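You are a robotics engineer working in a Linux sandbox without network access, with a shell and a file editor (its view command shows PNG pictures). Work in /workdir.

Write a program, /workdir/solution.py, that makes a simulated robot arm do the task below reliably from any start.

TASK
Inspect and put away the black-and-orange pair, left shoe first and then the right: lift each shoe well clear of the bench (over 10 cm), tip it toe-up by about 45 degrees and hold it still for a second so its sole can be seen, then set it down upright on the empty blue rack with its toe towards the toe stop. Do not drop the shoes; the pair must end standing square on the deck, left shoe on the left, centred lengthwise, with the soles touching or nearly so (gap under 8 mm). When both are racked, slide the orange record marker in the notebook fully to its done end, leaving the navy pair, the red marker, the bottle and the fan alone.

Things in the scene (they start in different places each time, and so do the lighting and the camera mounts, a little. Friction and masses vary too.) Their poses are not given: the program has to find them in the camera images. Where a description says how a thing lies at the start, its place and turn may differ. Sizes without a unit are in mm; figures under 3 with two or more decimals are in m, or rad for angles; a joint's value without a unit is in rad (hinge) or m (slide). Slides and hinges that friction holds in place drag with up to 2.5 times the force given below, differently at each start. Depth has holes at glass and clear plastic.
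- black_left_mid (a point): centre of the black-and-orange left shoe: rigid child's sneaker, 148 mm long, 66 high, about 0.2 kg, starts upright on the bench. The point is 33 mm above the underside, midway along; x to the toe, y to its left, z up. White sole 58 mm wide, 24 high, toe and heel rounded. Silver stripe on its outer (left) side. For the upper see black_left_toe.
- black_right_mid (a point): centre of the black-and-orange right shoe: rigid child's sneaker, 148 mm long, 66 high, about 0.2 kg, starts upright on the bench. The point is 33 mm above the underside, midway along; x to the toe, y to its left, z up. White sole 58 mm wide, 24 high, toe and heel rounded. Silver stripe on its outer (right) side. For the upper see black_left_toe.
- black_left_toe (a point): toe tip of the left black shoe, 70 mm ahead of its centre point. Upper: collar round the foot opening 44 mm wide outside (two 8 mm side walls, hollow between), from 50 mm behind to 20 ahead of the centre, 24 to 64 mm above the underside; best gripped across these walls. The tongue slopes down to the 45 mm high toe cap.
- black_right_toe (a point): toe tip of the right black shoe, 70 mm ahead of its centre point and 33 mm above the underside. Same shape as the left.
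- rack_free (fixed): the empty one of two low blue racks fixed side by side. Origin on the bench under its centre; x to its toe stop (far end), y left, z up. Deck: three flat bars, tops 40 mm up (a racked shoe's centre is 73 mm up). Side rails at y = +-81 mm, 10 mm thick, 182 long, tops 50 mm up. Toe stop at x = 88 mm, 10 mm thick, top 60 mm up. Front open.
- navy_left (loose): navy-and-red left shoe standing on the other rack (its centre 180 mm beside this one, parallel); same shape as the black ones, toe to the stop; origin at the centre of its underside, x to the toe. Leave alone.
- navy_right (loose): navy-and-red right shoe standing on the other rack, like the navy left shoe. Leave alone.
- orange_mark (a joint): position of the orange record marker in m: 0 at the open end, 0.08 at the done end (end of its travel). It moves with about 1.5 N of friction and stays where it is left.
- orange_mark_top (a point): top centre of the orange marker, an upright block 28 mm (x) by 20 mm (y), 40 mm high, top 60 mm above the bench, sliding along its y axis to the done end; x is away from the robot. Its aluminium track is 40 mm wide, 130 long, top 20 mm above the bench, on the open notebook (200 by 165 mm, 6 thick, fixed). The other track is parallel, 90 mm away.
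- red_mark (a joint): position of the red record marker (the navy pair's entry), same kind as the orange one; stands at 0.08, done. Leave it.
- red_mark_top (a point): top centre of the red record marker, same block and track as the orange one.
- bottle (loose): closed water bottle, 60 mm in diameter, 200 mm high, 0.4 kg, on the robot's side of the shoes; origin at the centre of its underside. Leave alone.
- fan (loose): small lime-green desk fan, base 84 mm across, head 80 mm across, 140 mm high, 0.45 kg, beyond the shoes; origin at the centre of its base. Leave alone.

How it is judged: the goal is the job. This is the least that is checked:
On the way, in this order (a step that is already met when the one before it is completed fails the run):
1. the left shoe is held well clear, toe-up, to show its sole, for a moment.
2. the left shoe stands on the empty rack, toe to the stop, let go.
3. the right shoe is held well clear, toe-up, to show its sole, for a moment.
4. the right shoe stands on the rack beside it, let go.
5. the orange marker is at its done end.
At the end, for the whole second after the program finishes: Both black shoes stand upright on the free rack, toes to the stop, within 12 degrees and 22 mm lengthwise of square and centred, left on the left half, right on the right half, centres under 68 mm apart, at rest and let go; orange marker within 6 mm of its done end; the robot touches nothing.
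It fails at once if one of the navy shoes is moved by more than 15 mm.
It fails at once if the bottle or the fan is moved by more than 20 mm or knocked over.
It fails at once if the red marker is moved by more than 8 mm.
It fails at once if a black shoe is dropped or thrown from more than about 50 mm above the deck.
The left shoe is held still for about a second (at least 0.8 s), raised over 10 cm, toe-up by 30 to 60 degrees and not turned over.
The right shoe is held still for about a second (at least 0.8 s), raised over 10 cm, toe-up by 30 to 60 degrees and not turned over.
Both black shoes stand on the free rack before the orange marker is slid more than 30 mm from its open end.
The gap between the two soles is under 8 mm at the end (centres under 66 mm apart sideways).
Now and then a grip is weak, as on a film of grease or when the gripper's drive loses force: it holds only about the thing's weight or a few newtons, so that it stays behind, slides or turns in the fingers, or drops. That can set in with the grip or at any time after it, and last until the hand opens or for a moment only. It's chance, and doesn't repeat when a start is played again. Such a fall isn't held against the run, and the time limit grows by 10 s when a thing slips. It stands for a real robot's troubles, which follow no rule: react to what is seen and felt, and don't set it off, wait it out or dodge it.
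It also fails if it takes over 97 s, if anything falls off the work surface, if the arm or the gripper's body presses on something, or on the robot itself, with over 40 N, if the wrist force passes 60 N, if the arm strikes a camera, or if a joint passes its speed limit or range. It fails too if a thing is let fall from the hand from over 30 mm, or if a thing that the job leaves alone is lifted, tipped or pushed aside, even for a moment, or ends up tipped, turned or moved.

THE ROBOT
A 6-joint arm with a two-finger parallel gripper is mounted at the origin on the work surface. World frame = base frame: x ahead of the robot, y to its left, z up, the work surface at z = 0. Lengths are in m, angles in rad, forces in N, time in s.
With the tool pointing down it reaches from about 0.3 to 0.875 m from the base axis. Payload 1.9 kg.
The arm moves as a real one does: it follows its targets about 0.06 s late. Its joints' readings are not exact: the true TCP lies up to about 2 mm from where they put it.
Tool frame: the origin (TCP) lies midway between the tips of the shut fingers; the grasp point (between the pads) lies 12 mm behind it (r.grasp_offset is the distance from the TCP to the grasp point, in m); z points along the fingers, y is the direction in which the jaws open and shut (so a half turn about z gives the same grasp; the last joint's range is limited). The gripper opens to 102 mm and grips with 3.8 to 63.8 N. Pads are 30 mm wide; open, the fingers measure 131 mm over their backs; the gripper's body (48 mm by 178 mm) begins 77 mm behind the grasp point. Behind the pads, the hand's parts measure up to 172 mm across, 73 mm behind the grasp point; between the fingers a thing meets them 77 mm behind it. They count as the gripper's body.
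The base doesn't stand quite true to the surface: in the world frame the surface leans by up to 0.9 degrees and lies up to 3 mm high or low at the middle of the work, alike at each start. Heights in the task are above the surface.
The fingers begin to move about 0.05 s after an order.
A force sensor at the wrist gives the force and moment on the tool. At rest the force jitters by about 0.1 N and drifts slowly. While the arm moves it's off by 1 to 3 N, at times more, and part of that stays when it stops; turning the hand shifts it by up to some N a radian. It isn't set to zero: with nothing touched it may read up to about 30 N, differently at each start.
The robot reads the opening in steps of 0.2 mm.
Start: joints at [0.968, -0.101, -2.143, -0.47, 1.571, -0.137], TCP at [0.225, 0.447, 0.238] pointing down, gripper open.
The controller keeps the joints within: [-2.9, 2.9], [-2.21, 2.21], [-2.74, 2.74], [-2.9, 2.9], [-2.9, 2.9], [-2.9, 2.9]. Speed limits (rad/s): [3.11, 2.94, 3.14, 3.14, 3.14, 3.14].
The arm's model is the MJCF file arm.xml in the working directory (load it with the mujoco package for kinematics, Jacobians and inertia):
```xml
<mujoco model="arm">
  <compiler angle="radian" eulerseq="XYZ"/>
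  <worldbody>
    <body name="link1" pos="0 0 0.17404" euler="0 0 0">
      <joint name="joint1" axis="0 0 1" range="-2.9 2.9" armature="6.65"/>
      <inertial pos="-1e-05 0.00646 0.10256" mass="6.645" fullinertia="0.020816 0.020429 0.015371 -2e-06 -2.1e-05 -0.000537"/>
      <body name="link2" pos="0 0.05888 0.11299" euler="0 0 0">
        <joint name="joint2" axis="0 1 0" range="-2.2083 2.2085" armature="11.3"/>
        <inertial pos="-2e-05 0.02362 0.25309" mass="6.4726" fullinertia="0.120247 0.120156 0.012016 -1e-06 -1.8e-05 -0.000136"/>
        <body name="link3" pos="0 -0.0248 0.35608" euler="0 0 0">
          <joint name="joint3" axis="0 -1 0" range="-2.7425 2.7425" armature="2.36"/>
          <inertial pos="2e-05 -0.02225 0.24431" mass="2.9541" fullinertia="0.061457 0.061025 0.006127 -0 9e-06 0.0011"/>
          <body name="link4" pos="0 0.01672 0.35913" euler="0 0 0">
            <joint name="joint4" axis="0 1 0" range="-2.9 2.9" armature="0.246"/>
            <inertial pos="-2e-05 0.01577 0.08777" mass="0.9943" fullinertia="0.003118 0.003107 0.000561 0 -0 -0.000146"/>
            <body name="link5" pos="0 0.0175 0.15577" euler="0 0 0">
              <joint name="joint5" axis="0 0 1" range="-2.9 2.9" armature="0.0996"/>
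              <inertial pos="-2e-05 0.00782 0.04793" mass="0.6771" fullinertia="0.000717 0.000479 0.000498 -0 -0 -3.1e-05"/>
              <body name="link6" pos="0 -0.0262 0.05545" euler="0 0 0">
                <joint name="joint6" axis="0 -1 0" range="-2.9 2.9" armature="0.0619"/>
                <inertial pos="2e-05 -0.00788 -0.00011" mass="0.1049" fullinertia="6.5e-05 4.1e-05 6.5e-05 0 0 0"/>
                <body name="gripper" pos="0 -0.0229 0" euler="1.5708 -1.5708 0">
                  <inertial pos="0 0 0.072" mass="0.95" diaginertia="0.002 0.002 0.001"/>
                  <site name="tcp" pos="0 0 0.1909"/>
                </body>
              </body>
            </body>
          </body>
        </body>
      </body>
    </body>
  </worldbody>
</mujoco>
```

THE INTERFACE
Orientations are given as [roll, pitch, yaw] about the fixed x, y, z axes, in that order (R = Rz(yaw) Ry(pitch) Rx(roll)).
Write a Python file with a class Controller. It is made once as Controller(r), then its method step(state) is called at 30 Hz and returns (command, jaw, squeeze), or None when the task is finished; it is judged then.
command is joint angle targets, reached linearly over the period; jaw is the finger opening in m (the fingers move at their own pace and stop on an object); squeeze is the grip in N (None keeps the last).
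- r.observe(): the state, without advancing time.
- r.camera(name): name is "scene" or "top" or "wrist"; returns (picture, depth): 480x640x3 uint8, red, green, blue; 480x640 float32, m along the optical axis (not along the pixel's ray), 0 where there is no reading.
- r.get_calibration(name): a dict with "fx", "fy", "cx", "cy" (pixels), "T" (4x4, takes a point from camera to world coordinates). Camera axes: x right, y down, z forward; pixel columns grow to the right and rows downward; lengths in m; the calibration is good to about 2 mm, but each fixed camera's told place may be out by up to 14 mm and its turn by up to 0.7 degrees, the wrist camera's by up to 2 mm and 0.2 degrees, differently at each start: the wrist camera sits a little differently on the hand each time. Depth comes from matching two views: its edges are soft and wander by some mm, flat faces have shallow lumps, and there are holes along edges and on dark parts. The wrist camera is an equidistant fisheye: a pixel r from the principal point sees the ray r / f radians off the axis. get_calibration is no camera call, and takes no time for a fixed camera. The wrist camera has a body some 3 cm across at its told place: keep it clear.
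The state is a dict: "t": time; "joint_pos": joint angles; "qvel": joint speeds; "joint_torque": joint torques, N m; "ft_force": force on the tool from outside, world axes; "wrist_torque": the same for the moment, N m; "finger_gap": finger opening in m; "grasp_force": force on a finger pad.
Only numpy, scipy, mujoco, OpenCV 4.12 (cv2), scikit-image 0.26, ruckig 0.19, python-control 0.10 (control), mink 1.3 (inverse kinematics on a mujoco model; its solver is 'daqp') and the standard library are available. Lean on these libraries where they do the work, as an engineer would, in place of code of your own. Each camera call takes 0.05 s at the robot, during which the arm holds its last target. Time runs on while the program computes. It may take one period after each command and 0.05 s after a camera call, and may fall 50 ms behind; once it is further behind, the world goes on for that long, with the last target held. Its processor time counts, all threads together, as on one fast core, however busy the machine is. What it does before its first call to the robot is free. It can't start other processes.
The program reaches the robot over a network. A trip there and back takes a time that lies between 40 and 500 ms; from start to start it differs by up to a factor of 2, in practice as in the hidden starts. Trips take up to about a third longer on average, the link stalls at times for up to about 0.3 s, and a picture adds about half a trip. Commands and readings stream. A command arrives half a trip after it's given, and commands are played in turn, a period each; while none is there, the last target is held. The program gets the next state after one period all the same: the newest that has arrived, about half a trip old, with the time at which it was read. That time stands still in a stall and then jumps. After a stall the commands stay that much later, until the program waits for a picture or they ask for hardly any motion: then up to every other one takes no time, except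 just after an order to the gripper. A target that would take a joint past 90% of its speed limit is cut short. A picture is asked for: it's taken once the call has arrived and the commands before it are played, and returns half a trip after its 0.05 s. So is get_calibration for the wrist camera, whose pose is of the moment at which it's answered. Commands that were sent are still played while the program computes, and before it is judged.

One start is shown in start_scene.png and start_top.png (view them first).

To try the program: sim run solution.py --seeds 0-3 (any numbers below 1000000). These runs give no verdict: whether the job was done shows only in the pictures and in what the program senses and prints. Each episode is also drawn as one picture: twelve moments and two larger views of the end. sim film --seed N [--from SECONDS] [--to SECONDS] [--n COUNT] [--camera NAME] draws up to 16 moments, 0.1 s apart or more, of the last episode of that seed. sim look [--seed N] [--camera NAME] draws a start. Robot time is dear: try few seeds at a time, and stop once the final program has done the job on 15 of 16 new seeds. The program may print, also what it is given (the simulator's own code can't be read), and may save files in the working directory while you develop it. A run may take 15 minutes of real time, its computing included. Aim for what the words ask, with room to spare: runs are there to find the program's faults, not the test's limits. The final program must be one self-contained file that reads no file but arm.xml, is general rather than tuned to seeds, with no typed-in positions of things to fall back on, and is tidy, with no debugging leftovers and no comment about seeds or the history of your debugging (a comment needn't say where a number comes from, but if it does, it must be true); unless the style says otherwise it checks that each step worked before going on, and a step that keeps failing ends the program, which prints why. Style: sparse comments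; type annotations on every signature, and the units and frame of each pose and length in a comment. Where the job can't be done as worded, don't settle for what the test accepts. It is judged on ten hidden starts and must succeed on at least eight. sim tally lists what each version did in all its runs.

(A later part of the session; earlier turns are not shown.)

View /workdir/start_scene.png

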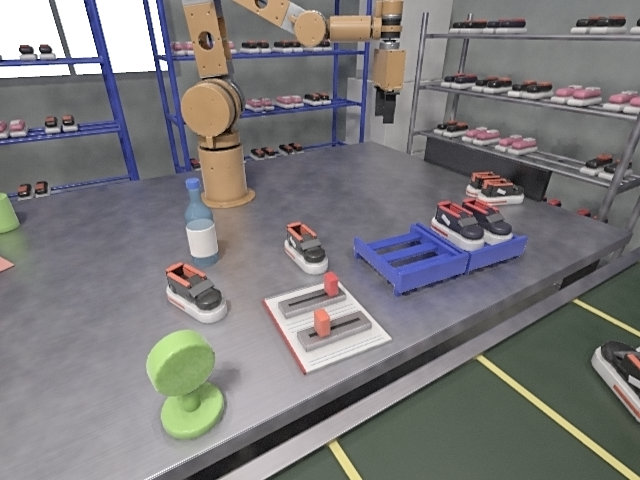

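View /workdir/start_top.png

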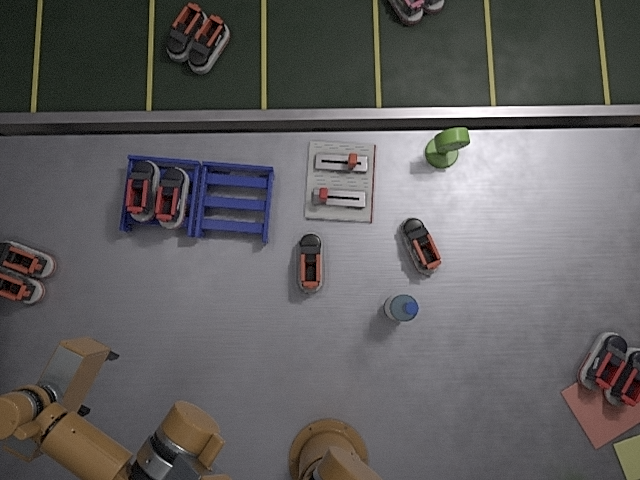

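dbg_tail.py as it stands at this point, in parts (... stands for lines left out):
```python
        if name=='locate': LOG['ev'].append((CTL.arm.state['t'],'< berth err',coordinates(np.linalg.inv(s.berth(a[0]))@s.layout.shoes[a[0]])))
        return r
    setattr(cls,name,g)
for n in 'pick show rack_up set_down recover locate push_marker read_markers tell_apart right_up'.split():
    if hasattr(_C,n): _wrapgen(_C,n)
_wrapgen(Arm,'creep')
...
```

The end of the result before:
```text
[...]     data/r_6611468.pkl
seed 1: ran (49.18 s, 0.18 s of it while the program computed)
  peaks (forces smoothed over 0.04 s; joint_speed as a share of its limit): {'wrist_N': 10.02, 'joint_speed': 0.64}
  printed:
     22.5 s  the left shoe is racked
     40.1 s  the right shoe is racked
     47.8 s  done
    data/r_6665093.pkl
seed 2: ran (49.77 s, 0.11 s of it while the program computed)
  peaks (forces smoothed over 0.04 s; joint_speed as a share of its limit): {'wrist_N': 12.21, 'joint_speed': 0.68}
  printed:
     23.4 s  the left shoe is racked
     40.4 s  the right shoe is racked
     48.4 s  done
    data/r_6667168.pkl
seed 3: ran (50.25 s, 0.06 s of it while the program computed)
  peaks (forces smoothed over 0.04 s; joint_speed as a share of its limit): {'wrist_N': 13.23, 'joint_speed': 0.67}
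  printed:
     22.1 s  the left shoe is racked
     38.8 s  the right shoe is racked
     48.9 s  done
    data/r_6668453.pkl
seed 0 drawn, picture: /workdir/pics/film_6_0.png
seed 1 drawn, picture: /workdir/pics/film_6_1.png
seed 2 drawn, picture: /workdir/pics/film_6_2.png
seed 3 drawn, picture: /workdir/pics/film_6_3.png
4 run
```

```bash
cd /workdir; python ev.py data/r_6668453.pkl 44.5 46 | cut -c1-150; python ev.py data/r_6611468.pkl | tail -3;  for f in data/r_6665093.pkl data/r_6667168.pkl; do python ev.py $f | grep '< '; done; python -c "
import pickle;L=pickle.load(open('data/r_6611468.pkl','rb'));print(L['states'][-1])"
```

View /workdir/pics/film_6_3.png

```text
0.22 find_markers (array([ 0.6609, -0.1746,  0.06  ]), array([ 0.5735, -0.1051,  0.06  ]))
2.08 refine_racks (array([0.4618, 0.3492, 0.    , 0.    , 0.    , 0.0238]), array([0.4541, 0.3461, 0.    , 0.    , 0.    , 0.0199]))
2.08 > tell_apart 
4.28 track_shoe (array([0.5659, 0.0255, 0.    , 0.    , 0.    , 0.0383]), 0.98)
4.28 leftness -1.0
4.28 track_shoe (array([ 0.516 , -0.3278,  0.    ,  0.    ,  0.    , -0.3544]), 0.98)
4.28 leftness 1.0
4.28 < tell_apart (False, array([ 0.4838, -0.1241,  0.25  ,  0.    ,  0.    , -0.3152]))
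4.28 > locate 
5.55 track_shoe (array([ 0.5149, -0.3271,  0.0003, -0.005 ,  0.0048, -0.3274]), 0.97)
5.55 < berth err [ 0.0472 -0.7957 -0.0397  0.      0.     -0.3573]
5.55 > pick 
8.96 track_shoe (array([ 0.0088,  0.0015, -0.0337,  0.    ,  0.0076,  0.    ]), 1.0)
8.96 > show 
10.9 track_shoe (array([ 0.0086,  0.001 , -0.0336,  0.    ,  0.0092,  0.    ]), 1.0)
12.07 track_shoe (array([ 0.0087,  0.0015, -0.0336,  0.    ,  0.0085,  0.    ]), 1.0)
13.23 > rack_up 
17.69 track_shoe (array([ 0.0092,  0.0014, -0.0338,  0.    ,  0.0063,  0.    ]), 1.0)
17.69 > set_down 
18.76 > creep 
19.63 < creep (True, array([ 0.4423,  0.4659,  0.0745, -0.    , -0.0063,  0.0199]))
20.87 > locate 
22.07 track_shoe (array([ 0.4513,  0.4668,  0.0402, -0.0113,  0.0003, -0.0117]), 0.98)
22.07 < berth err [-0.0003  0.0009  0.0002  0.      0.      0.0019]
22.07 > locate 
24.02 track_shoe (array([ 0.5656,  0.0242,  0.0003, -0.0111,  0.0035, -0.0167]), 0.98)
24.02 < berth err [ 0.1055 -0.3827 -0.0397  0.      0.      0.0002]
24.02 > pick 
27.42 track_shoe (array([ 0.0066, -0.0003, -0.0363,  0.    ,  0.0361,  0.    ]), 0.99)
27.42 > show 
29.36 track_shoe (array([ 0.0066,  0.    , -0.0363,  0.    ,  0.0355,  0.    ]), 0.99)
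30.52 track_shoe (array([ 0.0069,  0.0005, -0.0365,  0.    ,  0.0368,  0.    ]), 1.0)
31.69 > rack_up 
34.5 track_shoe (array([ 0.0069,  0.0016, -0.0364,  0.    ,  0.0333,  0.    ]), 0.99)
34.5 > set_down 
35.56 > creep 
36.4 < creep (True, array([ 0.4444,  0.4054,  0.0772,  0.    , -0.0333,  0.0199]))
37.6 > locate 
38.77 track_shoe (array([ 0.4519,  0.408 ,  0.0403, -0.003 ,  0.0059,  0.0334]), 0.98)
38.77 < berth err [-0.0006  0.0011  0.0003  0.      0.     -0.002 ]
38.77 > read_markers 
40.95 find_markers (array([ 0.6578, -0.1709,  0.06  ]), array([ 0.5683, -0.1056,  0.06  ]))
40.95 < read_markers (np.float64(0.06568403704238132), array([ 0.5384, -0.1312,  0.25  ,  0.    ,  0.    , -0.0009]))
40.95 > push_marker 
44.77 > creep 
45.74 < creep (True, array([ 0.6576, -0.131 ,  0.038 ,  0.    ,  0.    , -1.5669]))
46.75 > read_markers 
48.92 find_markers (array([ 0.6567, -0.1046,  0.06  ]), array([ 0.5692, -0.1051,  0.06  ]))
48.92 < read_markers (np.float64(0.00016594982401332836), array([ 0.5376, -0.1325,  0.25  ,  0.    ,  0.    ,  0.0039]))
44.52 [ 0.6577 -0.1396  0.038   0.      0.     -1.5669] [ 1.4 -3.9 -2.2] [-0.64  0.    0.01] 0.0004 1.4 0.0 14.0
44.54 [ 0.6576 -0.1384  0.038   0.      0.     -1.5669] [ 1.1 -4.6 -2. ] [-0.63 -0.04 -0.  ] 0.0004 1.4 0.0 14.0
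44.58 [ 0.6576 -0.1375  0.038   0.      0.     -1.5669] [ 1.2 -4.6 -1.5] [-0.63 -0.08 -0.  ] 0.0004 1.4 0.0 14.0
44.61 [ 0.6576 -0.1369  0.038   0.      0.     -1.5669] [ 1.9 -4.7 -1.6] [-0.63 -0.09 -0.  ] 0.0004 1.4 0.0 14.0
44.65 [ 0.6576 -0.1365  0.038   0.      0.     -1.5669] [ 2.6 -5.2 -1.6] [-0.61 -0.12 -0.  ] 0.0004 1.4 0.0 14.0
44.68 [ 0.6576 -0.1363  0.038   0.      0.     -1.5669] [ 2.1 -5.1 -2.4] [-0.61 -0.11 -0.  ] 0.0004 1.4 0.0 14.0
44.71 [ 0.6576 -0.1363  0.038   0.      0.     -1.5669] [ 2.1 -5.1 -2. ] [-0.6  -0.12 -0.01] 0.0004 1.3 0.0 14.0
44.75 [ 0.6576 -0.1363  0.038   0.      0.     -1.5669] [ 1.9 -4.6 -1.7] [-0.59 -0.1  -0.01] 0.0004 1.3 0.0 14.0
44.77 [ 0.6576 -0.1363  0.038   0.      0.     -1.5669] [ 2.1 -4.3 -1.8] [-0.58 -0.1  -0.  ] 0.0004 1.3 0.0 14.0
44.82 [ 0.6576 -0.1363  0.038   0.      0.     -1.5669] [ 2.3 -4.3 -2.1] [-0.6  -0.09 -0.02] 0.0004 1.3 0.0 14.0
44.85 [ 0.6576 -0.1363  0.038   0.      0.     -1.5669] [ 2.  -4.4 -2. ] [-0.55 -0.09 -0.01] 0.0004 1.1 0.0 14.0
44.88 [ 0.6576 -0.1363  0.038   0.      0.     -1.5669] [ 1.8 -4.3 -2. ] [-0.57 -0.07  0.  ] 0.0004 1.2 0.0 14.0
44.92 [ 0.6576 -0.1359  0.038   0.      0.     -1.5669] [ 1.8 -4.3 -2. ] [-0.57 -0.06 -0.  ] 0.0004 1.2 0.0 14.0
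44.94 [ 0.6576 -0.1355  0.038   0.      0.     -1.5669] [ 1.7 -4.3 -2. ] [-0.56 -0.05 -0.  ] 0.0004 1.2 0.0 14.0
44.98 [ 0.6576 -0.1351  0.038   0.      0.     -1.5669] [ 1.7 -4.3 -2. ] [-0.55 -0.07 -0.  ] 0.0004 1.2 0.0 14.0
45.02 [ 0.6576 -0.1347  0.038   0.      0.     -1.5669] [ 1.7 -4.3 -2. ] [-0.56 -0.06  0.  ] 0.0004 1.2 0.0 14.0
45.04 [ 0.6576 -0.1343  0.038   0.      0.     -1.5669] [ 1.7 -4.2 -2. ] [-0.54 -0.04  0.01] 0.0004 1.2 0.0 14.0
45.08 [ 0.6576 -0.1339  0.038   0.      0.     -1.5669] [ 1.8 -4.3 -1.7] [-0.56 -0.04  0.01] 0.0004 1.2 0.0 14.0
45.11 [ 0.6576 -0.1337  0.038   0.      0.     -1.5669] [ 2.2 -4.9 -2.2] [-0.64 -0.14  0.  ] 0.0004 1.3 0.0 14.0
45.15 [ 0.6576 -0.1336  0.038   0.      0.     -1.5669] [ 2.5 -4.8 -2.5] [-0.62 -0.19 -0.  ] 0.0004 1.3 0.0 14.0
45.18 [ 0.6576 -0.1333  0.038   0.      0.     -1.5669] [ 2.5 -4.6 -2.2] [-0.63 -0.18  0.01] 0.0004 1.3 0.0 14.0
45.21 [ 0.6576 -0.133   0.038   0.      0.     -1.5669] [ 2.7 -5.  -2. ] [-0.62 -0.19  0.01] 0.0004 1.3 0.0 14.0
45.25 [ 0.6576 -0.1326  0.038   0.      0.     -1.5669] [ 2.9 -4.7 -1.9] [-0.61 -0.19  0.01] 0.0004 1.3 0.0 14.0
45.28 [ 0.6576 -0.1322  0.038   0.      0.     -1.5669] [ 2.3 -4.6 -2.2] [-0.61 -0.17  0.02] 0.0004 1.3 0.0 14.0
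45.32 [ 0.6576 -0.1318  0.038   0.      0.     -1.5669] [ 2.6 -4.6 -1.9] [-0.61 -0.16 -0.  ] 0.0004 1.3 0.0 14.0
45.35 [ 0.6576 -0.1315  0.038   0.      0.     -1.5669] [ 2.4 -4.4 -1.9] [-0.62 -0.13 -0.  ] 0.0004 1.3 0.0 14.0
45.38 [ 0.6576 -0.1312  0.038   0.      0.     -1.5669] [ 2.3 -4.6 -1.5] [-0.62 -0.1   0.01] 0.0004 1.3 0.0 14.0
45.42 [ 0.6576 -0.1308  0.038   0.      0.     -1.5669] [ 1.8 -4.4 -1.6] [-0.62 -0.1  -0.  ] 0.0004 1.3 0.0 14.0
45.44 [ 0.6576 -0.1305  0.038   0.      0.     -1.5669] [ 2.1 -4.4 -1.5] [-0.62 -0.12  0.  ] 0.0004 1.3 0.0 14.0
45.48 [ 0.6576 -0.1301  0.038   0.      0.     -1.5669] [ 1.9 -4.6 -1.3] [-0.62 -0.12  0.01] 0.0004 1.3 0.0 14.0
45.52 [ 0.6576 -0.1297  0.038   0.      0.     -1.5669] [ 2.  -4.3 -1.6] [-0.61 -0.12  0.01] 0.0004 1.3 0.0 14.0
45.55 [ 0.6576 -0.1293  0.038   0.      0.     -1.5669] [ 2.  -5.  -1.5] [-0.62 -0.1  -0.  ] 0.0004 1.3 0.0 14.0
45.58 [ 0.6576 -0.1289  0.038   0.      0.     -1.5669] [ 1.5 -4.8 -1.5] [-0.62 -0.1  -0.  ] 0.0004 1.3 0.0 14.0
45.61 [ 0.6576 -0.1286  0.038   0.      0.     -1.5669] [ 1.9 -6.8 -1.9] [-1.14 -0.15  0.01] 0.0004 2.7 0.0 14.0
45.65 [ 0.6576 -0.1286  0.038   0.      0.     -1.5669] [ 3.3 -8.9 -3.8] [-1.52 -0.43 -0.02] 0.0004 3.4 0.0 14.0
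45.67 [ 0.6576 -0.1285  0.038   0.      0.     -1.5669] [  4.  -10.2  -4.5] [-1.76 -0.58 -0.03] 0.0004 4.0 0.0 14.0
45.72 [ 0.6576 -0.131   0.038   0.      0.     -1.5669] [  5.  -11.5  -5.5] [-2.05 -0.79 -0.02] 0.0004 4.6 0.0 14.0
45.74 [ 0.6576 -0.131   0.038   0.      0.     -1.5669] [  5.4 -12.   -6. ] [-2.21 -0.88 -0.03] 0.0004 5.0 0.0 14.0
45.78 [ 0.6576 -0.131   0.038   0.      0.     -1.5669] [  6.1 -12.7  -6.8] [-2.36 -1.   -0.03] 0.0004 5.3 0.0 14.0
45.82 [ 0.6576 -0.1311  0.038   0.      0.     -1.5669] [  6.1 -12.7  -6.7] [-2.36 -1.   -0.03] 0.0004 5.3 0.0 14.0
45.84 [ 0.6576 -0.1312  0.038   0.      0.     -1.5669] [  6.  -11.3  -6.6] [-2.12 -0.98 -0.04] 0.0004 4.8 0.0 14.0
45.88 [ 0.6576 -0.1313  0.038   0.      0.     -1.5669] [ 3.3 -7.3 -3.2] [-1.16 -0.37 -0.  ] 0.0004 2.5 0.0 14.0
45.92 [ 0.6576 -0.1316  0.038   0.      0.     -1.5669] [ 2.3 -5.7 -2.7] [-0.84 -0.18 -0.  ] 0.0004 1.8 0.0 14.0
45.94 [ 0.6576 -0.1321  0.038   0.      0.     -1.5669] [ 2.3 -5.7 -2.5] [-0.86 -0.19 -0.  ] 0.0004 1.9 0.0 14.0
45.98 [ 0.6576 -0.1326  0.038   0.      0.     -1.5669] [ 2.4 -5.9 -2.6] [-0.87 -0.21 -0.  ] 0.0004 1.9 0.0 14.0
7.49 > pick 
10.93 track_shoe (array([ 0.0094,  0.0004, -0.0348,  0.    ,  0.0062,  0.    ]), 1.0)
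10.93 > show 
5.92 < tell_apart (False, array([ 0.479 , -0.1676,  0.25  ,  0.    ,  0.    , -0.3946]))
7.23 < berth err [-0.1149 -0.6594 -0.0399  0.      0.     -0.3862]
20.02 < creep (True, array([ 0.5422,  0.2901,  0.0751, -0.    , -0.0102,  0.0998]))
22.47 < berth err [ 0.0001  0.0006 -0.      0.      0.     -0.0015]
24.52 < berth err [-0.1873 -0.3567 -0.0398  0.      0.      0.395 ]
37.67 < creep (True, array([ 0.5495,  0.2296,  0.0762, -0.    , -0.0097,  0.0998]))
40.12 < berth err [0.0002 0.001  0.0002 0.     0.     0.0037]
41.6 < read_markers (np.float64(0.05957022720417002), array([ 0.5282, -0.0004,  0.25  ,  0.    ,  0.    ,  0.0328]))
45.3 < creep (True, array([ 0.6458,  0.0045,  0.038 ,  0.    ,  0.    , -0.0343]))
47.79 < read_markers (np.float64(-0.0007321013466900506), array([ 0.5263,  0.0042,  0.25  ,  0.    ,  0.    , -0.0343]))
6.01 < tell_apart (True, array([ 0.4907,  0.029 ,  0.25  ,  0.    ,  0.    , -0.2568]))
7.32 < berth err [ 0.0625 -0.6579 -0.0396  0.      0.     -0.0721]
20.98 < creep (True, array([ 0.509 ,  0.4924,  0.076 ,  0.    , -0.0143, -0.0789]))
23.38 < berth err [ 0.0007  0.0007  0.0003  0.      0.     -0.0043]
25.43 < berth err [-0.0254 -0.3645 -0.0396  0.      0.      0.818 ]
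37.98 < creep (True, array([ 0.5053,  0.4317,  0.0762,  0.    , -0.0093, -0.0789]))
40.35 < berth err [ 0.0004  0.0011  0.0005  0.      0.     -0.004 ]
42.28 < read_markers (np.float64(0.07022813775333528), array([ 0.5648,  0.0053,  0.25  ,  0.    ,  0.    , -0.0762]))
46.12 < creep (True, array([ 0.5936,  0.0072,  0.038 ,  0.    ,  0.    , -0.0047]))
48.38 < read_markers (np.float64(0.0004448200825561896), array([ 0.561 ,  0.0009,  0.25  ,  0.    ,  0.    , -0.0047]))
({'t': 12.4, 'joint_pos': array([-0.26353027,  0.00857388, -2.68581334, -1.57640697,  1.40489754,
        0.3135389 ]), 'qvel': array([ 0.10273175,  0.69064745, -0.20423323, -1.40919265, -0.21395746,
        0.00637044]), 'joint_torque': array([ 2.96686844, 10.64744658, 12.26046113, -6.72470213, -0.47872049,
        0.16430912]), 'ft_force': array([  5.88561308,  -1.37972642, -10.14786059]), 'wrist_torque': array([ 0.3658845 ,  0.50981157, -0.0191775 ]), 'grasp_force': 34.997801184654236, 'finger_gap': 0.043890000000000005}, array([ 4.42049045e-01, -9.14701561e-02,  1.97730755e-01,  2.31656518e-17,
       -5.62770613e-01, -6.17584771e-01]), 0.0, 35.0, True)
```

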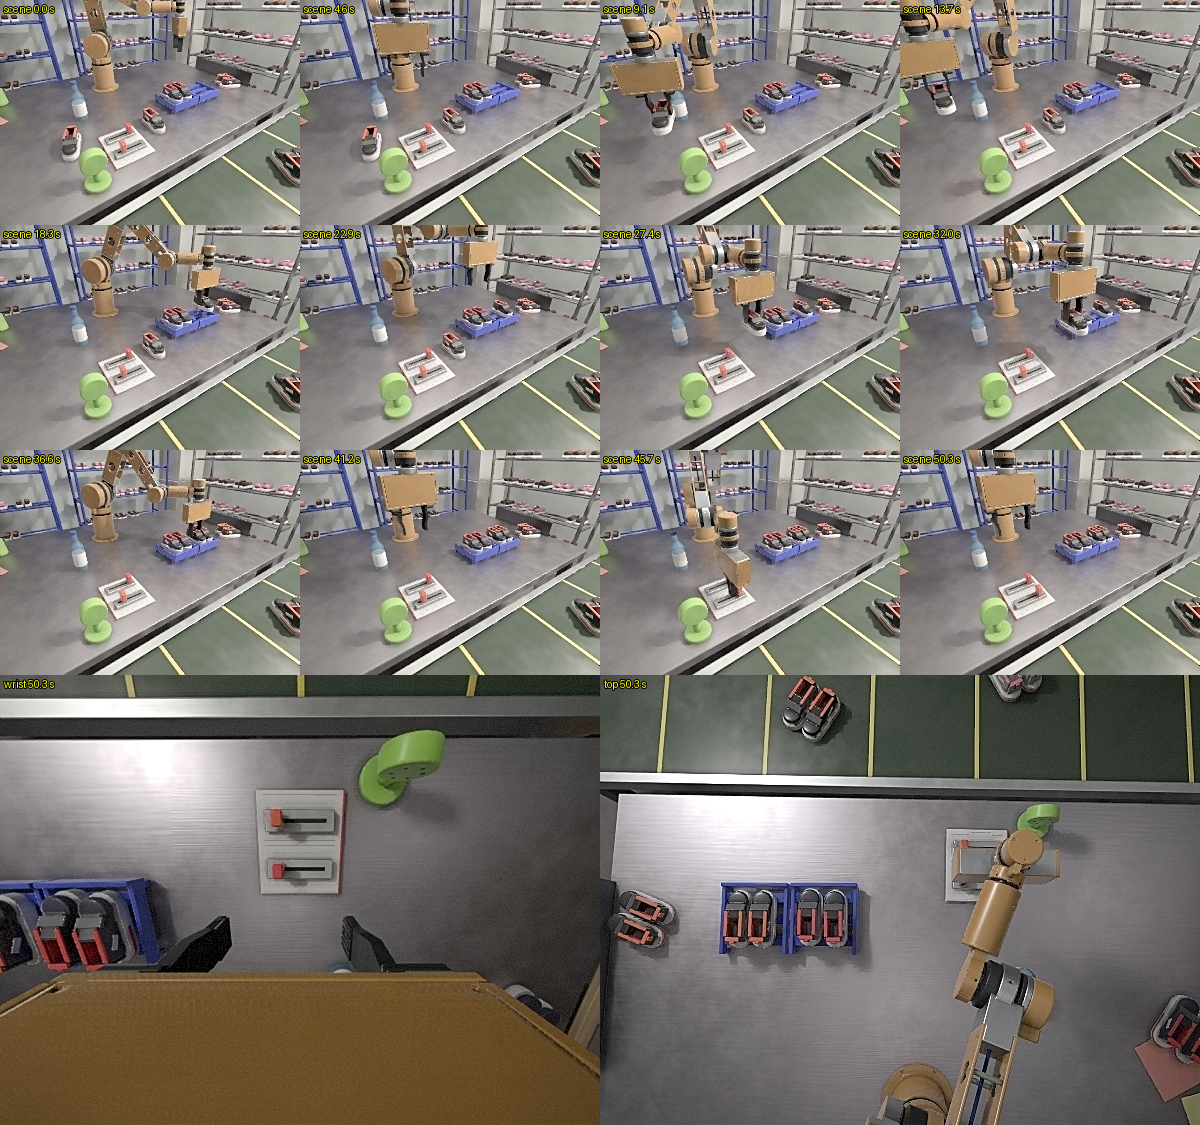

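```bash
cd /workdir; cat > e2.py <<'E'
from ed import *
import ed
span('def reachable','@dataclass','''def reachable(path: Array, nearest: float = 0.17) -> bool:
    """Whether joint 4 stays between nearest (m) and a stretched arm from the shoulder, and joint 6 in range."""
    joint4 = wrist_link(path)[:, -1]
    outward = np.sqrt(np.maximum(joint4[:, 0] ** 2 + joint4[:, 1] ** 2 - 0.068 ** 2, 0))
    stretch = np.hypot(outward, joint4[:, 2] - 0.287)
    twist = path[:, 5] - np.arctan2(path[:, 1], path[:, 0])
    return bool(outward.min() > 0.12 and nearest < stretch.min() and stretch.max() < 0.705
                and np.abs(twist).max() < 2.55)


''')
rep('''(0.08, 0.066, 0.107))]
''','''(0.08, 0.066, 0.107)),
                 box(to_frame(self.book, p), (-0.1, -0.083, 0), (0.1, 0.083, 0.02))]
        parts += [box(to_frame(rack, p), (-0.093, -0.086, 0), (0.093, 0.086, 0.06))
                  for rack in (self.rack, self.taken_rack)]
''')
rep('''        parts += [prism(to_frame(shoe, p), 0.026, 0.066, -0.045, 0.045)''','''        parts += [prism(to_frame(shoe, p), 0.029, 0.066, -0.045, 0.045)''')
span('    def floor_space','    def route','''    def floor_space(self, xy: Array, skip: int) -> Array:
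        """Distance along the bench from spots to the nearest thing."""
        return self.distance(np.c_[xy, np.full(len(xy), 0.01)], skip)

''')
rep("self.floor_space(xy, skip, False)","self.floor_space(xy, skip)")
rep('''        self.holding = False
        self.bench''','''        self.holding = False
        self.wary = False  # whether a fading grip force counts as a slip
        self.bench''')
span('    def check_grip','    def move','''    def check_grip(self) -> None:
        if self.holding and self.state["finger_gap"] < COLLAR_WIDTH / 2:
            self.holding = False
            raise Slip("the shoe has left the fingers")
        if self.holding and self.wary and self.state["grasp_force"] < FIRM / 4:
            self.wary = False
            raise Slip("the grip has lost its force")

''')
span('        lost = None','    def brake','''        for i, point in enumerate(path):
            yield from self.send(point)
            try:
                self.check_grip()
            except Slip:
                yield from self.brake(path[i:])
                raise

''')
rep("self.jaw, self.holding = jaw, False","self.jaw, self.holding, self.wary = jaw, False, False")
rep('''        for index in (0, 1):
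            yield from self.put_away(index)
''','''        yield from self.put_away()
''')
span('    def locate(self','    def search(','''    def locate(self, index: int) -> Steps:
        """Measure a shoe from above where it was last known to be, or else search for it."""
        shoes = self.layout.shoes
        for _ in range(4):
            bearing = np.arctan2(shoes[index][1, 3], shoes[index][0, 3])
            yaw = bearing + wrap(2 * (heading(shoes[index]) - bearing)) / 2
            view = yield from self.look_from(from_frame(shoes[index], SHOE_MIDDLE)[:2], yaw)
            if self.measure(view, index):
                return view
            found = self.search(self.own_points(view, index), index)
            if found is None:
                yield from self.travel(self.home)
                found = self.search(self.own_points(self.arm.top_view(), index), index)
            if found is not None:
                shoes[index] = found
        raise Failure(f"the {NAMES[index]} shoe cannot be found")

    def measure(self, view: View, index: int) -> bool:
        """Update a shoe's pose, if the view shows it near where it was."""
        shoe, share = track_shoe(self.own_points(view, index), self.layout.shoes[index], SPATIAL, (0.02, 0.008))
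        if share > 0.9:
            self.layout.shoes[index] = square_up(view, square_up(view, flat(shoe))) if shoe[2, 2] > 0.997 else shoe
        return share > 0.9

''')
rep("ATTEMPTS = 5\n",'ATTEMPTS = 6\nNAMES = ("left", "right")\n')
span('    def racked','    # -- the marker','''    def racked(self, index: int) -> bool:
        error = coordinates(np.linalg.inv(self.berth(index)) @ self.layout.shoes[index])
        gap_ok = index == 0 or SOLE_GAP - error[1] < 0.0065
        return bool(gap_ok and np.all(np.abs(error) < (0.01, 0.006, 0.005, 0.08, 0.06, 0.05)))

    def put_away(self) -> Steps:
        """Show and rack each shoe in turn, until one view finds both standing as they should."""
        shown, tries, index = [False, False], [0, 0], 0
        while True:
            view = yield from self.locate(index)
            if index == 1 and self.near_rack(self.layout.shoes[1]) and not (self.measure(view, 0) and self.racked(0)):
                yield from self.locate(0)
                if not self.racked(0):
                    self.say("the left shoe has been disturbed")
                    index = 0
            if shown[index] and self.racked(index):
                self.say(f"the {NAMES[index]} shoe is racked")
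                if index == 1:
                    return
                index = 1
                continue
            tries[index] += 1
            if tries[index] > ATTEMPTS:
                raise Failure(f"the {NAMES[index]} shoe is not racked after {ATTEMPTS} tries")
            try:
                grip = self.collar_grip(index)
                if grip is None:
                    yield from self.reorient(index)
                    continue
                yield from self.pick(index, grip, COLLAR_WIDTH)
                yield from self.confirm_hold()
                if not shown[index]:
                    yield from self.show(index)
                    shown[index] = True
                yield from self.carry_over(index, self.berth(index))
                yield from self.confirm_hold()
                yield from self.set_down(index, self.berth(index))
            except Slip as slip:
                self.say(f"{NAMES[index]} shoe: {slip}")
                yield from self.recover(index)

    def near_rack(self, shoe: Pose) -> bool:
        return bool(np.linalg.norm(shoe[:2, 3] - self.layout.rack[:2, 3]) < 0.2)

    def best_grip(self, index: int, grips: Sequence[tuple[float, Pose]]) -> Optional[Pose]:
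        """Of grips (the hand in the shoe frame), each with a cost in m, the cheapest with room for the hand."""
        options = []
        for cost, grip in grips:
            low = waypoint(self.layout.shoes[index] @ grip)
            room = self.layout.clearance(polyline([low, at_height(low, FREE_HEIGHT)]), UPPER_PROBES, index)
            if room > 0.002:
                options.append((min(room, 0.022) - cost, grip))
        return max(options, key=lambda option: option[0])[1] if options else None

    def leaning(self, pads: Pose) -> list[tuple[float, Pose]]:
        """Grips with the pads at a pose (shoe frame), or slid or leant along the shoe at a cost."""
        return [(0.012 * abs(lean) + 0.2 * abs(slide),
                 pads @ pose_of(slide, pitch=lean) @ pose_of(z=-self.robot.grasp_offset))
                for lean, slide in product(np.radians([0, 10, -10, 20, -20, 30]), (0, 0.01, -0.01))]

    def collar_grip(self, index: int) -> Optional[Pose]:
        """A grip across the collar that also serves at the rack; None if the shoe lies unfit for one."""
        if self.layout.shoes[index][2, 2] < 0.8:
            return None
        return self.best_grip(index, [(cost, grip) for cost, grip in self.leaning(pose_of(*GRIP_POINT))
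                                      if reachable(waypoint(self.berth(index) @ grip)[None])])

    def pick(self, index: int, grip: Pose, width: float) -> Steps:
        """Grip a shoe where it is this wide (m), with the hand at grip (shoe frame), and lift it."""
        arm, shoes = self.arm, self.layout.shoes
        hand = shoes[index] @ grip
        beside = min(self.layout.distance(from_frame(hand, np.array([[0, y, 0.02] for y in (-width, width)])), index))
        arm.jaw, arm.squeeze = width + (0.008 if beside < 0.004 else 0.03), FIRM
        low, near = waypoint(hand), waypoint(hand @ pose_of(z=0.04))
        yield from self.travel(at_height(near, low[2] + 0.17), near, low, speed=(0.35, 0.12))
        yield from arm.settle()
        yield from arm.set_jaw(0.0)
        self.held = self.gripped = np.linalg.inv(grip)  # the shoe in the hand frame, now and as gripped
        if abs(arm.state["finger_gap"] - width) > 0.006:
            raise Slip("the fingers did not close on the shoe as expected")
        arm.holding = arm.wary = True
        yield from arm.move(at_height(low, low[2] + 0.02), at_height(low, CARRY_HEIGHT + 0.035), speed=(0.1, 0.25))

    def confirm_hold(self) -> Steps:
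        held = yield from self.held_pose()
        if held is None:
            raise Slip("the shoe is not where it was gripped")
        change = coordinates(np.linalg.inv(self.gripped) @ held)
        self.held = held
        if np.linalg.norm(change[:3]) > 0.008 or abs(change[4]) > 0.12:
            raise Slip("the shoe has moved in the fingers")

    def laden_probes(self) -> Array:
        return np.vstack([BODY_PROBES[::2], finger_probes(COLLAR_WIDTH), from_frame(self.held, SHOE_PROBES)])

    def holding_at(self, shoe: Pose) -> Waypoint:
        """The waypoint that puts the held shoe at a pose."""
        return waypoint(shoe @ np.linalg.inv(self.held))

    def show(self, index: int) -> Steps:
        """Hold the shoe still, high and toe-up, over open bench."""
        arm, layout, probes = self.arm, self.layout, self.laden_probes()
        yaws = heading(layout.rack) + np.radians([0, -30, 30, -60, 60])
        for spot, yaw in product(layout.open_spots(index, arm.target[:2], layout.rack[:2, 3]), yaws):
            level = self.holding_at(pose_of(*spot, CARRY_HEIGHT + 0.02, yaw=yaw))
            tipped = self.holding_at(pose_of(*spot, SHOW_HEIGHT, 0, SHOW_PITCH, yaw) @ pose_of(*-GRIP_POINT))
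            tipping = polyline([level, tipped])
            if reachable(tipping, 0.2) and layout.clearance(tipping, probes, index) > 0.035:
                route = layout.route(arm.target, level, probes, index)
                if route:
                    break
        else:
            raise Failure("there is no room to show the sole")
        yield from arm.move(*route, tipped, speed=0.3, turn=1.1)
        yield from self.confirm_hold()
        yield from arm.wait(1.0)
        yield from self.confirm_hold()
        shoe = arm.hand() @ self.held
        if abs(coordinates(shoe)[4] - SHOW_PITCH) > 0.15 or from_frame(shoe, SHOE_PROBES)[:, 2].min() < 0.105:
            raise Slip("the sole was not shown high and tipped")
        yield from arm.move(level, turn=1.1)

    def carry_over(self, index: int, shoe: Pose) -> Steps:
        above = self.holding_at(pose_of(z=CARRY_HEIGHT - shoe[2, 3]) @ shoe)
        route = self.layout.route(self.arm.target, above, self.laden_probes(), index)
        if route is None:
            raise Failure("there is no clear way to carry the shoe")
        yield from self.arm.move(*route, speed=0.3, turn=1.1)

    def set_down(self, index: int, shoe: Pose, margin: float = 0.007) -> Steps:
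        """Lower the held shoe to a pose, feeling for the last margin (m); let go and draw back."""
        arm, low = self.arm, self.holding_at(shoe)
        arm.squeeze, arm.wary = LIGHT, False
        above = low[2] + margin + 0.02
        yield from arm.move(at_height(low, max(arm.target[2], above)), at_height(low, above),
                            at_height(low, low[2] + margin), speed=(0.1, 0.2, 0.07))
        if not (yield from arm.creep(np.array([0, 0, -1.0]), margin + 0.008, 2.5)):
            self.say("no touchdown was felt")  # a weak grip hides it; the next look tells
        self.layout.shoes[index] = shoe
        yield from self.let_go()

    def let_go(self) -> Steps:
        arm = self.arm
        yield from arm.set_jaw(min(WIDE_JAW, max(arm.state["finger_gap"], COLLAR_WIDTH) + 0.008))
        back = np.r_[from_frame(pose_of(*arm.target), np.array([0, 0, 0.04])), arm.target[3:]]
        yield from arm.move(back, at_height(back, max(back[2], 0.17)), speed=(0.12, 0.3))
        arm.jaw = WIDE_JAW

    # -- mishaps

    def recover(self, index: int) -> Steps:
        """After a slip, put down whatever is still held, so that the shoe can be gripped afresh."""
        arm, layout = self.arm, self.layout
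        arm.wary = False
        try:
            if arm.holding:
                yield from self.put_down(index)
                return
        except Slip as slip:
            self.say(f"{NAMES[index]} shoe: {slip}")
        below = flat(arm.hand() @ self.gripped)
        if np.linalg.norm(below[:2, 3] - layout.shoes[index][:2, 3]) > 0.02:
            below[2, 3] = DECK if np.abs(to_frame(layout.rack, below[:3, 3])[:2]).max() < 0.08 else 0.0
            layout.shoes[index] = below
        yield from self.let_go()

    def put_down(self, index: int) -> Steps:
        """Stand a badly held shoe in its berth, where it came from, or on open bench: whichever is at hand."""
        arm, layout = self.arm, self.layout
        self.held = self.gripped
        shoe = arm.hand() @ self.held
        here = shoe[:2, 3]
        places = [place for place in (layout.shoes[index], self.berth(index))
                  if np.linalg.norm(place[:2, 3] - here) < 0.05]
        if places:
            place = places[0]
        elif layout.floor_space(here[None], index)[0] > 0.1:
            place = pose_of(*here, yaw=heading(shoe))
        else:
            place = pose_of(*layout.open_spots(index, here, here)[0], yaw=heading(shoe))
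        if np.linalg.norm(place[:2, 3] - here) > 0.02 and layout.floor_space(here[None], index)[0] < 0.1:
            yield from self.carry_over(index, place)
        yield from arm.move(self.holding_at(pose_of(z=0.05) @ place), speed=0.25, turn=1.4)
        held = yield from self.held_pose((0.0, -0.5, 0.5, -1.0, 1.0))
        if held is not None:
            self.held = held
            path = polyline([arm.target, self.holding_at(pose_of(z=0.04) @ place), self.holding_at(place)])
            if layout.clearance(path, BODY_PROBES, index) > 0.005:
                yield from self.set_down(index, place)
                return
        self.held = self.gripped
        yield from self.set_down(index, place, 0.035)

    def reorient(self, index: int) -> Steps:
        """Move a fallen or awkwardly placed shoe to open bench, a quarter roll nearer to upright.

        A fallen shoe is stood on an edge, past its tipping point, so that it settles the right way.
        """
        arm, layout = self.arm, self.layout
        shoe = layout.shoes[index]
        self.say(f"the {NAMES[index]} shoe has to be turned first")
        if shoe[2, 2] > 0.7:
            pads, width, rolls = pose_of(*GRIP_POINT), COLLAR_WIDTH, [0.0]
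        elif shoe[2, 2] < -0.7:
            pads, width, rolls = pose_of(z=0.01, roll=np.pi), SOLE_WIDTH, np.radians([128, -128])
        else:
            up = np.sign(shoe[2, 1])
            pads, width, rolls = pose_of(-0.008, up * 0.017, 0.033, -up * np.pi / 2), 0.066, [up * np.radians(35)]
        grip = self.best_grip(index, self.leaning(pads) + self.leaning(pads @ pose_of(yaw=np.pi)))
        if grip is None:
            raise Failure(f"there is no room for the hand at the {NAMES[index]} shoe")
        self.held, probes = np.linalg.inv(grip), np.vstack([BODY_PROBES, finger_probes(width)])
        here, yaws = shoe[:2, 3], heading(layout.rack) + np.radians([0, 40, -40, 80, -80, 110, -110])
        for spot, yaw, roll in product(layout.open_spots(index, here, here), yaws, rolls):
            rolled = pose_of(*spot, roll=roll, yaw=yaw)
            rolled[2, 3] = -from_frame(rolled, SHOE_EDGES)[:, 2].min()
            low = self.holding_at(rolled)
            path = polyline([at_height(low, FREE_HEIGHT), low, waypoint(pose_of(*low) @ pose_of(z=0.04))])
            if layout.clearance(path, probes, index) > 0.025 and placed(path, BODY_PROBES)[..., 2].min() > 0.012:
                break
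        else:
            raise Failure("there is no room to turn the shoe")
        try:
            yield from self.pick(index, grip, width)
            arm.wary = False
            route = layout.route(arm.target, at_height(low, arm.target[2]), self.laden_probes(), index)
            if route is None:
                raise Failure("there is no clear way to carry the shoe")
            yield from arm.move(*route, speed=0.3, turn=1.2)
            yield from self.set_down(index, rolled)
        except Slip:
            if arm.holding:
                yield from self.set_down(index, shoe)
                return
            raise
        settled = LIES[0] if abs(roll) < np.pi / 2 else LIES[1 if roll > 0 else 2]
        middle = from_frame(rolled, SHOE_MIDDLE)
        layout.shoes[index] = pose_of(*middle[:2], yaw=yaw) @ settled

''')
rep("GRIP_POINT = (-0.008, 0.0, 0.047)","GRIP_POINT = np.array([-0.008, 0.0, 0.047])")
rep("WIDE_JAW, PICK_JAW, RELEASE_JAW = 0.102, 0.075, COLLAR_WIDTH + 0.008","WIDE_JAW = 0.102")
rep('''(0, 0.055))  # shoe frame
''','''(0, 0.055))  # shoe frame
SHOE_EDGES = np.array([(0, -0.029, 0), (0, 0.029, 0), (0, -0.022, 0.065), (0, 0.022, 0.065)])  # shoe frame
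UPPER_PROBES = np.vstack([BODY_PROBES, grid((-0.015, 0.015), (-0.064, 0.064), (0.065,))])  # with the fingers' roots
''')
save()
E
python e2.py; sed -i "s/'pick show rack_up set_down recover locate push_marker read_markers tell_apart right_up'/'pick show carry_over set_down recover put_down locate push_marker read_markers tell_apart reorient'/" dbg_tail.py
cat > snap.py <<'E'
import pickle,time
class Controller:
    def __init__(s,r): s.r=r
    def step(s,st):
        r=s.r; pickle.dump(dict(st=st,top=r.camera('top'),wrist=r.camera('wrist'),ctop=r.get_calibration('top'),cwrist=r.get_calibration('wrist')),open(f'data/s_{time.time_ns()}.pkl','wb'))
E
sim run snap.py --seeds 10-33 | grep -c ran
cat > t4.py <<'E'
from lib import *
import glob,traceback
class R:
    grasp_offset=.012
    def __init__(s,D): s.D=D
    def observe(s): return s.D['st']
    def get_calibration(s,n): return s.D['c'+n]
    def camera(s,n): return s.D[n]
ims=[]
for k,f in enumerate(sorted(glob.glob('data/s_*'))):
  try:
    r=R(pickle.load(open(f,'rb'))); c=Controller(r); c.arm=a=Arm(r); top=a.top_view()
    pair=find_racks(top); mk=find_markers(top); book=find_book(top,*mk)
    bottle = find_landmark(top, top.coloured(*BLUE) & top.between(0.17, 0.22), "bottle")
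    fan = find_landmark(top, top.coloured(*GREEN) & top.between(0.08, 0.16), "fan")
    c.layout=l=Layout(*split_racks(top,pair),book,bottle,fan,mk,find_shoes(top,book))
    im=top.picture[...,::-1].copy()
    def px(p): return tuple(int(v) for v in top.lens.pixels(to_frame(top.camera,np.array(p))))
    for P in [l.rack,l.book@pose_of(yaw=np.pi/2)]+l.shoes: cv2.arrowedLine(im,px(from_frame(P,np.array([0,0,.05]))),px(from_frame(P,np.array([.08,0,.05]))),(0,255,255),2)
    for p in (np.r_[bottle,.2],np.r_[fan,.12],mk[0]): cv2.circle(im,px(p),5,(255,0,255),2)
    out=[]
    S0=list(l.shoes)
    for order in (S0,S0[::-1]):
      l.shoes=list(order)
      for i in (0,1):
        g=c.collar_grip(i); low=waypoint(l.shoes[i]@g); c.held=np.linalg.inv(g)
        room=l.clearance(polyline([low,at_height(low,.25)]),UPPER_PROBES,i)
        path=[at_height(low,.16)]
        def mv(*p,**k):
            path.extend(p); a.target=p[-1]; return iter(())
        a.move=mv; a.wait=lambda t:iter(()); c.confirm_hold=lambda:iter(()); a.target=path[0]; a.hand=lambda:pose_of(*a.target)
        t=time.process_time(); list(c.show(i)); list(c.carry_over(i,c.berth(i))); t=time.process_time()-t
        a.joints=np.array(r.D['st']['joint_pos']);Q=[]
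        for p in polyline([np.array([.225,.447,.24,0,0,1.1]),at_height(low,.25),low]+path+[c.holding_at(c.berth(i))],10): a.joints=a.solve(p);Q.append(a.joints)
        out.append(f'{np.degrees(coordinates(g)[4]):3.0f} {room*1e3:3.0f} z{np.array(path)[:,2].max():.2f} q3 {np.array(Q)[:,2].min():.2f} t{t:.2f}')
        if order is S0:
            for p,q in zip(path,path[1:]): cv2.line(im,px([*p[:2],0]),px([*q[:2],0]),(0,255,0) if i else (255,255,0),1)
        l.shoes[i]=c.berth(i)
    print(k+10,' | '.join(out)); ims.append(cv2.resize(im[90:410,40:560],None,fx=.9,fy=.9))
  except Exception as e: print(k+10,traceback.format_exc()[-400:])
while len(ims)%4: ims.append(ims[0]*0)
cv2.imwrite('m.png',np.vstack([np.hstack(ims[k:k+4]) for k in range(0,len(ims),4)]))
E
OMP_NUM_THREADS=1 python t4.py
```

View /workdir/m.png

```text
24
10   0  64 z0.21 q3 -2.56 t0.03 |   0  22 z0.21 q3 -2.46 t0.03 |   0  22 z0.29 q3 -2.43 t0.08 |   0  64 z0.21 q3 -2.56 t0.03
11   0  71 z0.21 q3 -2.55 t0.05 |   0  21 z0.21 q3 -2.41 t0.05 |   0  21 z0.21 q3 -2.53 t0.05 |   0  71 z0.21 q3 -2.45 t0.05
12 Traceback (most recent call last):
  File "/workdir/t4.py", line 13, in <module>
    pair=find_racks(top); mk=find_markers(top); book=find_book(top,*mk)
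  File "/workdir/solution.py", line 300, in find_racks
    raise Failure("the racks do not look as described")
solution.Failure: the racks do not look as described

13   0  41 z0.21 q3 -2.52 t0.03 |   0  36 z0.21 q3 -2.63 t0.04 |   0  36 z0.21 q3 -2.46 t0.03 |   0  41 z0.21 q3 -2.63 t0.05
14   0  46 z0.21 q3 -2.47 t0.04 |   0  22 z0.21 q3 -2.50 t0.03 |   0  22 z0.29 q3 -2.42 t0.06 |   0  66 z0.21 q3 -2.47 t0.03
15   0  23 z0.21 q3 -2.43 t0.05 |   0  62 z0.21 q3 -2.45 t0.03 |   0  62 z0.21 q3 -2.45 t0.03 |   0  23 z0.21 q3 -2.43 t0.03
16   0  36 z0.29 q3 -2.39 t0.08 |   0  26 z0.21 q3 -2.46 t0.06 |   0  26 z0.21 q3 -2.46 t0.06 |   0  36 z0.21 q3 -2.52 t0.06
17 Traceback (most recent call last):
  File "/workdir/t4.py", line 15, in <module>
    fan = find_landmark(top, top.coloured(*GREEN) & top.between(0.08, 0.16), "fan")
  File "/workdir/solution.py", line 376, in find_landmark
    raise Failure(f"the {name} is not in view")
solution.Failure: the fan is not in view

18   0  47 z0.29 q3 -2.37 t0.05 |  30  24 z0.21 q3 -2.54 t0.04 |  30  24 z0.21 q3 -2.54 t0.04 |   0  47 z0.21 q3 -2.63 t0.03
19   0  53 z0.21 q3 -2.55 t0.03 |   0  98 z0.21 q3 -2.55 t0.04 |   0  37 z0.21 q3 -2.55 t0.04 |   0  53 z0.21 q3 -2.55 t0.04
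20 Traceback (most recent call last):
  File "/workdir/t4.py", line 14, in <module>
    bottle = find_landmark(top, top.coloured(*BLUE) & top.between(0.17, 0.22), "bottle")
  File "/workdir/solution.py", line 376, in find_landmark
    raise Failure(f"the {name} is not in view")
solution.Failure: the bottle is not in view

21   0  35 z0.21 q3 -2.62 t0.04 |   0  30 z0.21 q3 -2.59 t0.05 |   0  30 z0.29 q3 -2.38 t0.07 |   0  35 z0.21 q3 -2.62 t0.05
22   0  58 z0.29 q3 -2.54 t0.04 |   0  21 z0.21 q3 -2.53 t0.03 |   0  21 z0.29 q3 -2.49 t0.06 |   0  58 z0.29 q3 -2.54 t0.05
23   0  78 z0.21 q3 -2.41 t0.03 |   0  22 z0.21 q3 -2.49 t0.06 |   0  22 z0.21 q3 -2.50 t0.04 |   0  78 z0.21 q3 -2.41 t0.03
24   0  81 z0.29 q3 -2.54 t0.08 |   0  21 z0.21 q3 -2.57 t0.03 |   0  21 z0.29 q3 -2.44 t0.05 |   0  95 z0.21 q3 -2.54 t0.03
25 Traceback (most recent call last):
  File "/workdir/t4.py", line 15, in <module>
    fan = find_landmark(top, top.coloured(*GREEN) & top.between(0.08, 0.16), "fan")
  File "/workdir/solution.py", line 376, in find_landmark
    raise Failure(f"the {name} is not in view")
solution.Failure: the fan is not in view

26   0  36 z0.21 q3 -2.38 t0.04 |   0  58 z0.21 q3 -2.53 t0.03 |   0  58 z0.21 q3 -2.54 t0.04 |   0  36 z0.21 q3 -2.47 t0.04
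27   0  84 z0.21 q3 -2.48 t0.04 |   0  57 z0.21 q3 -2.43 t0.03 |   0  57 z0.29 q3 -2.39 t0.05 |   0  84 z0.21 q3 -2.48 t0.04
28   0  20 z0.29 q3 -2.45 t0.05 |  10  24 z0.21 q3 -2.58 t0.03 |  10  24 z0.21 q3 -2.58 t0.03 |   0  20 z0.21 q3 -2.45 t0.04
29   0 107 z0.21 q3 -2.53 t0.04 |   0  49 z0.21 q3 -2.52 t0.04 |   0  49 z0.21 q3 -2.62 t0.04 |   0 107 z0.21 q3 -2.53 t0.04
30   0  62 z0.29 q3 -2.44 t0.06 |   0  34 z0.21 q3 -2.50 t0.05 |   0  34 z0.29 q3 -2.35 t0.09 |   0  62 z0.21 q3 -2.50 t0.05
31   0  93 z0.21 q3 -2.51 t0.04 |   0  20 z0.21 q3 -2.45 t0.03 |   0  20 z0.21 q3 -2.45 t0.03 |   0  93 z0.21 q3 -2.51 t0.05
32   0  52 z0.29 q3 -2.42 t0.05 |   0  26 z0.21 q3 -2.48 t0.03 |   0  26 z0.29 q3 -2.44 t0.05 |   0  52 z0.21 q3 -2.48 t0.03
33   0  33 z0.29 q3 -2.46 t0.05 |   0  27 z0.21 q3 -2.50 t0.03 |   0  27 z0.29 q3 -2.42 t0.05 |   0  33 z0.21 q3 -2.46 t0.04
```

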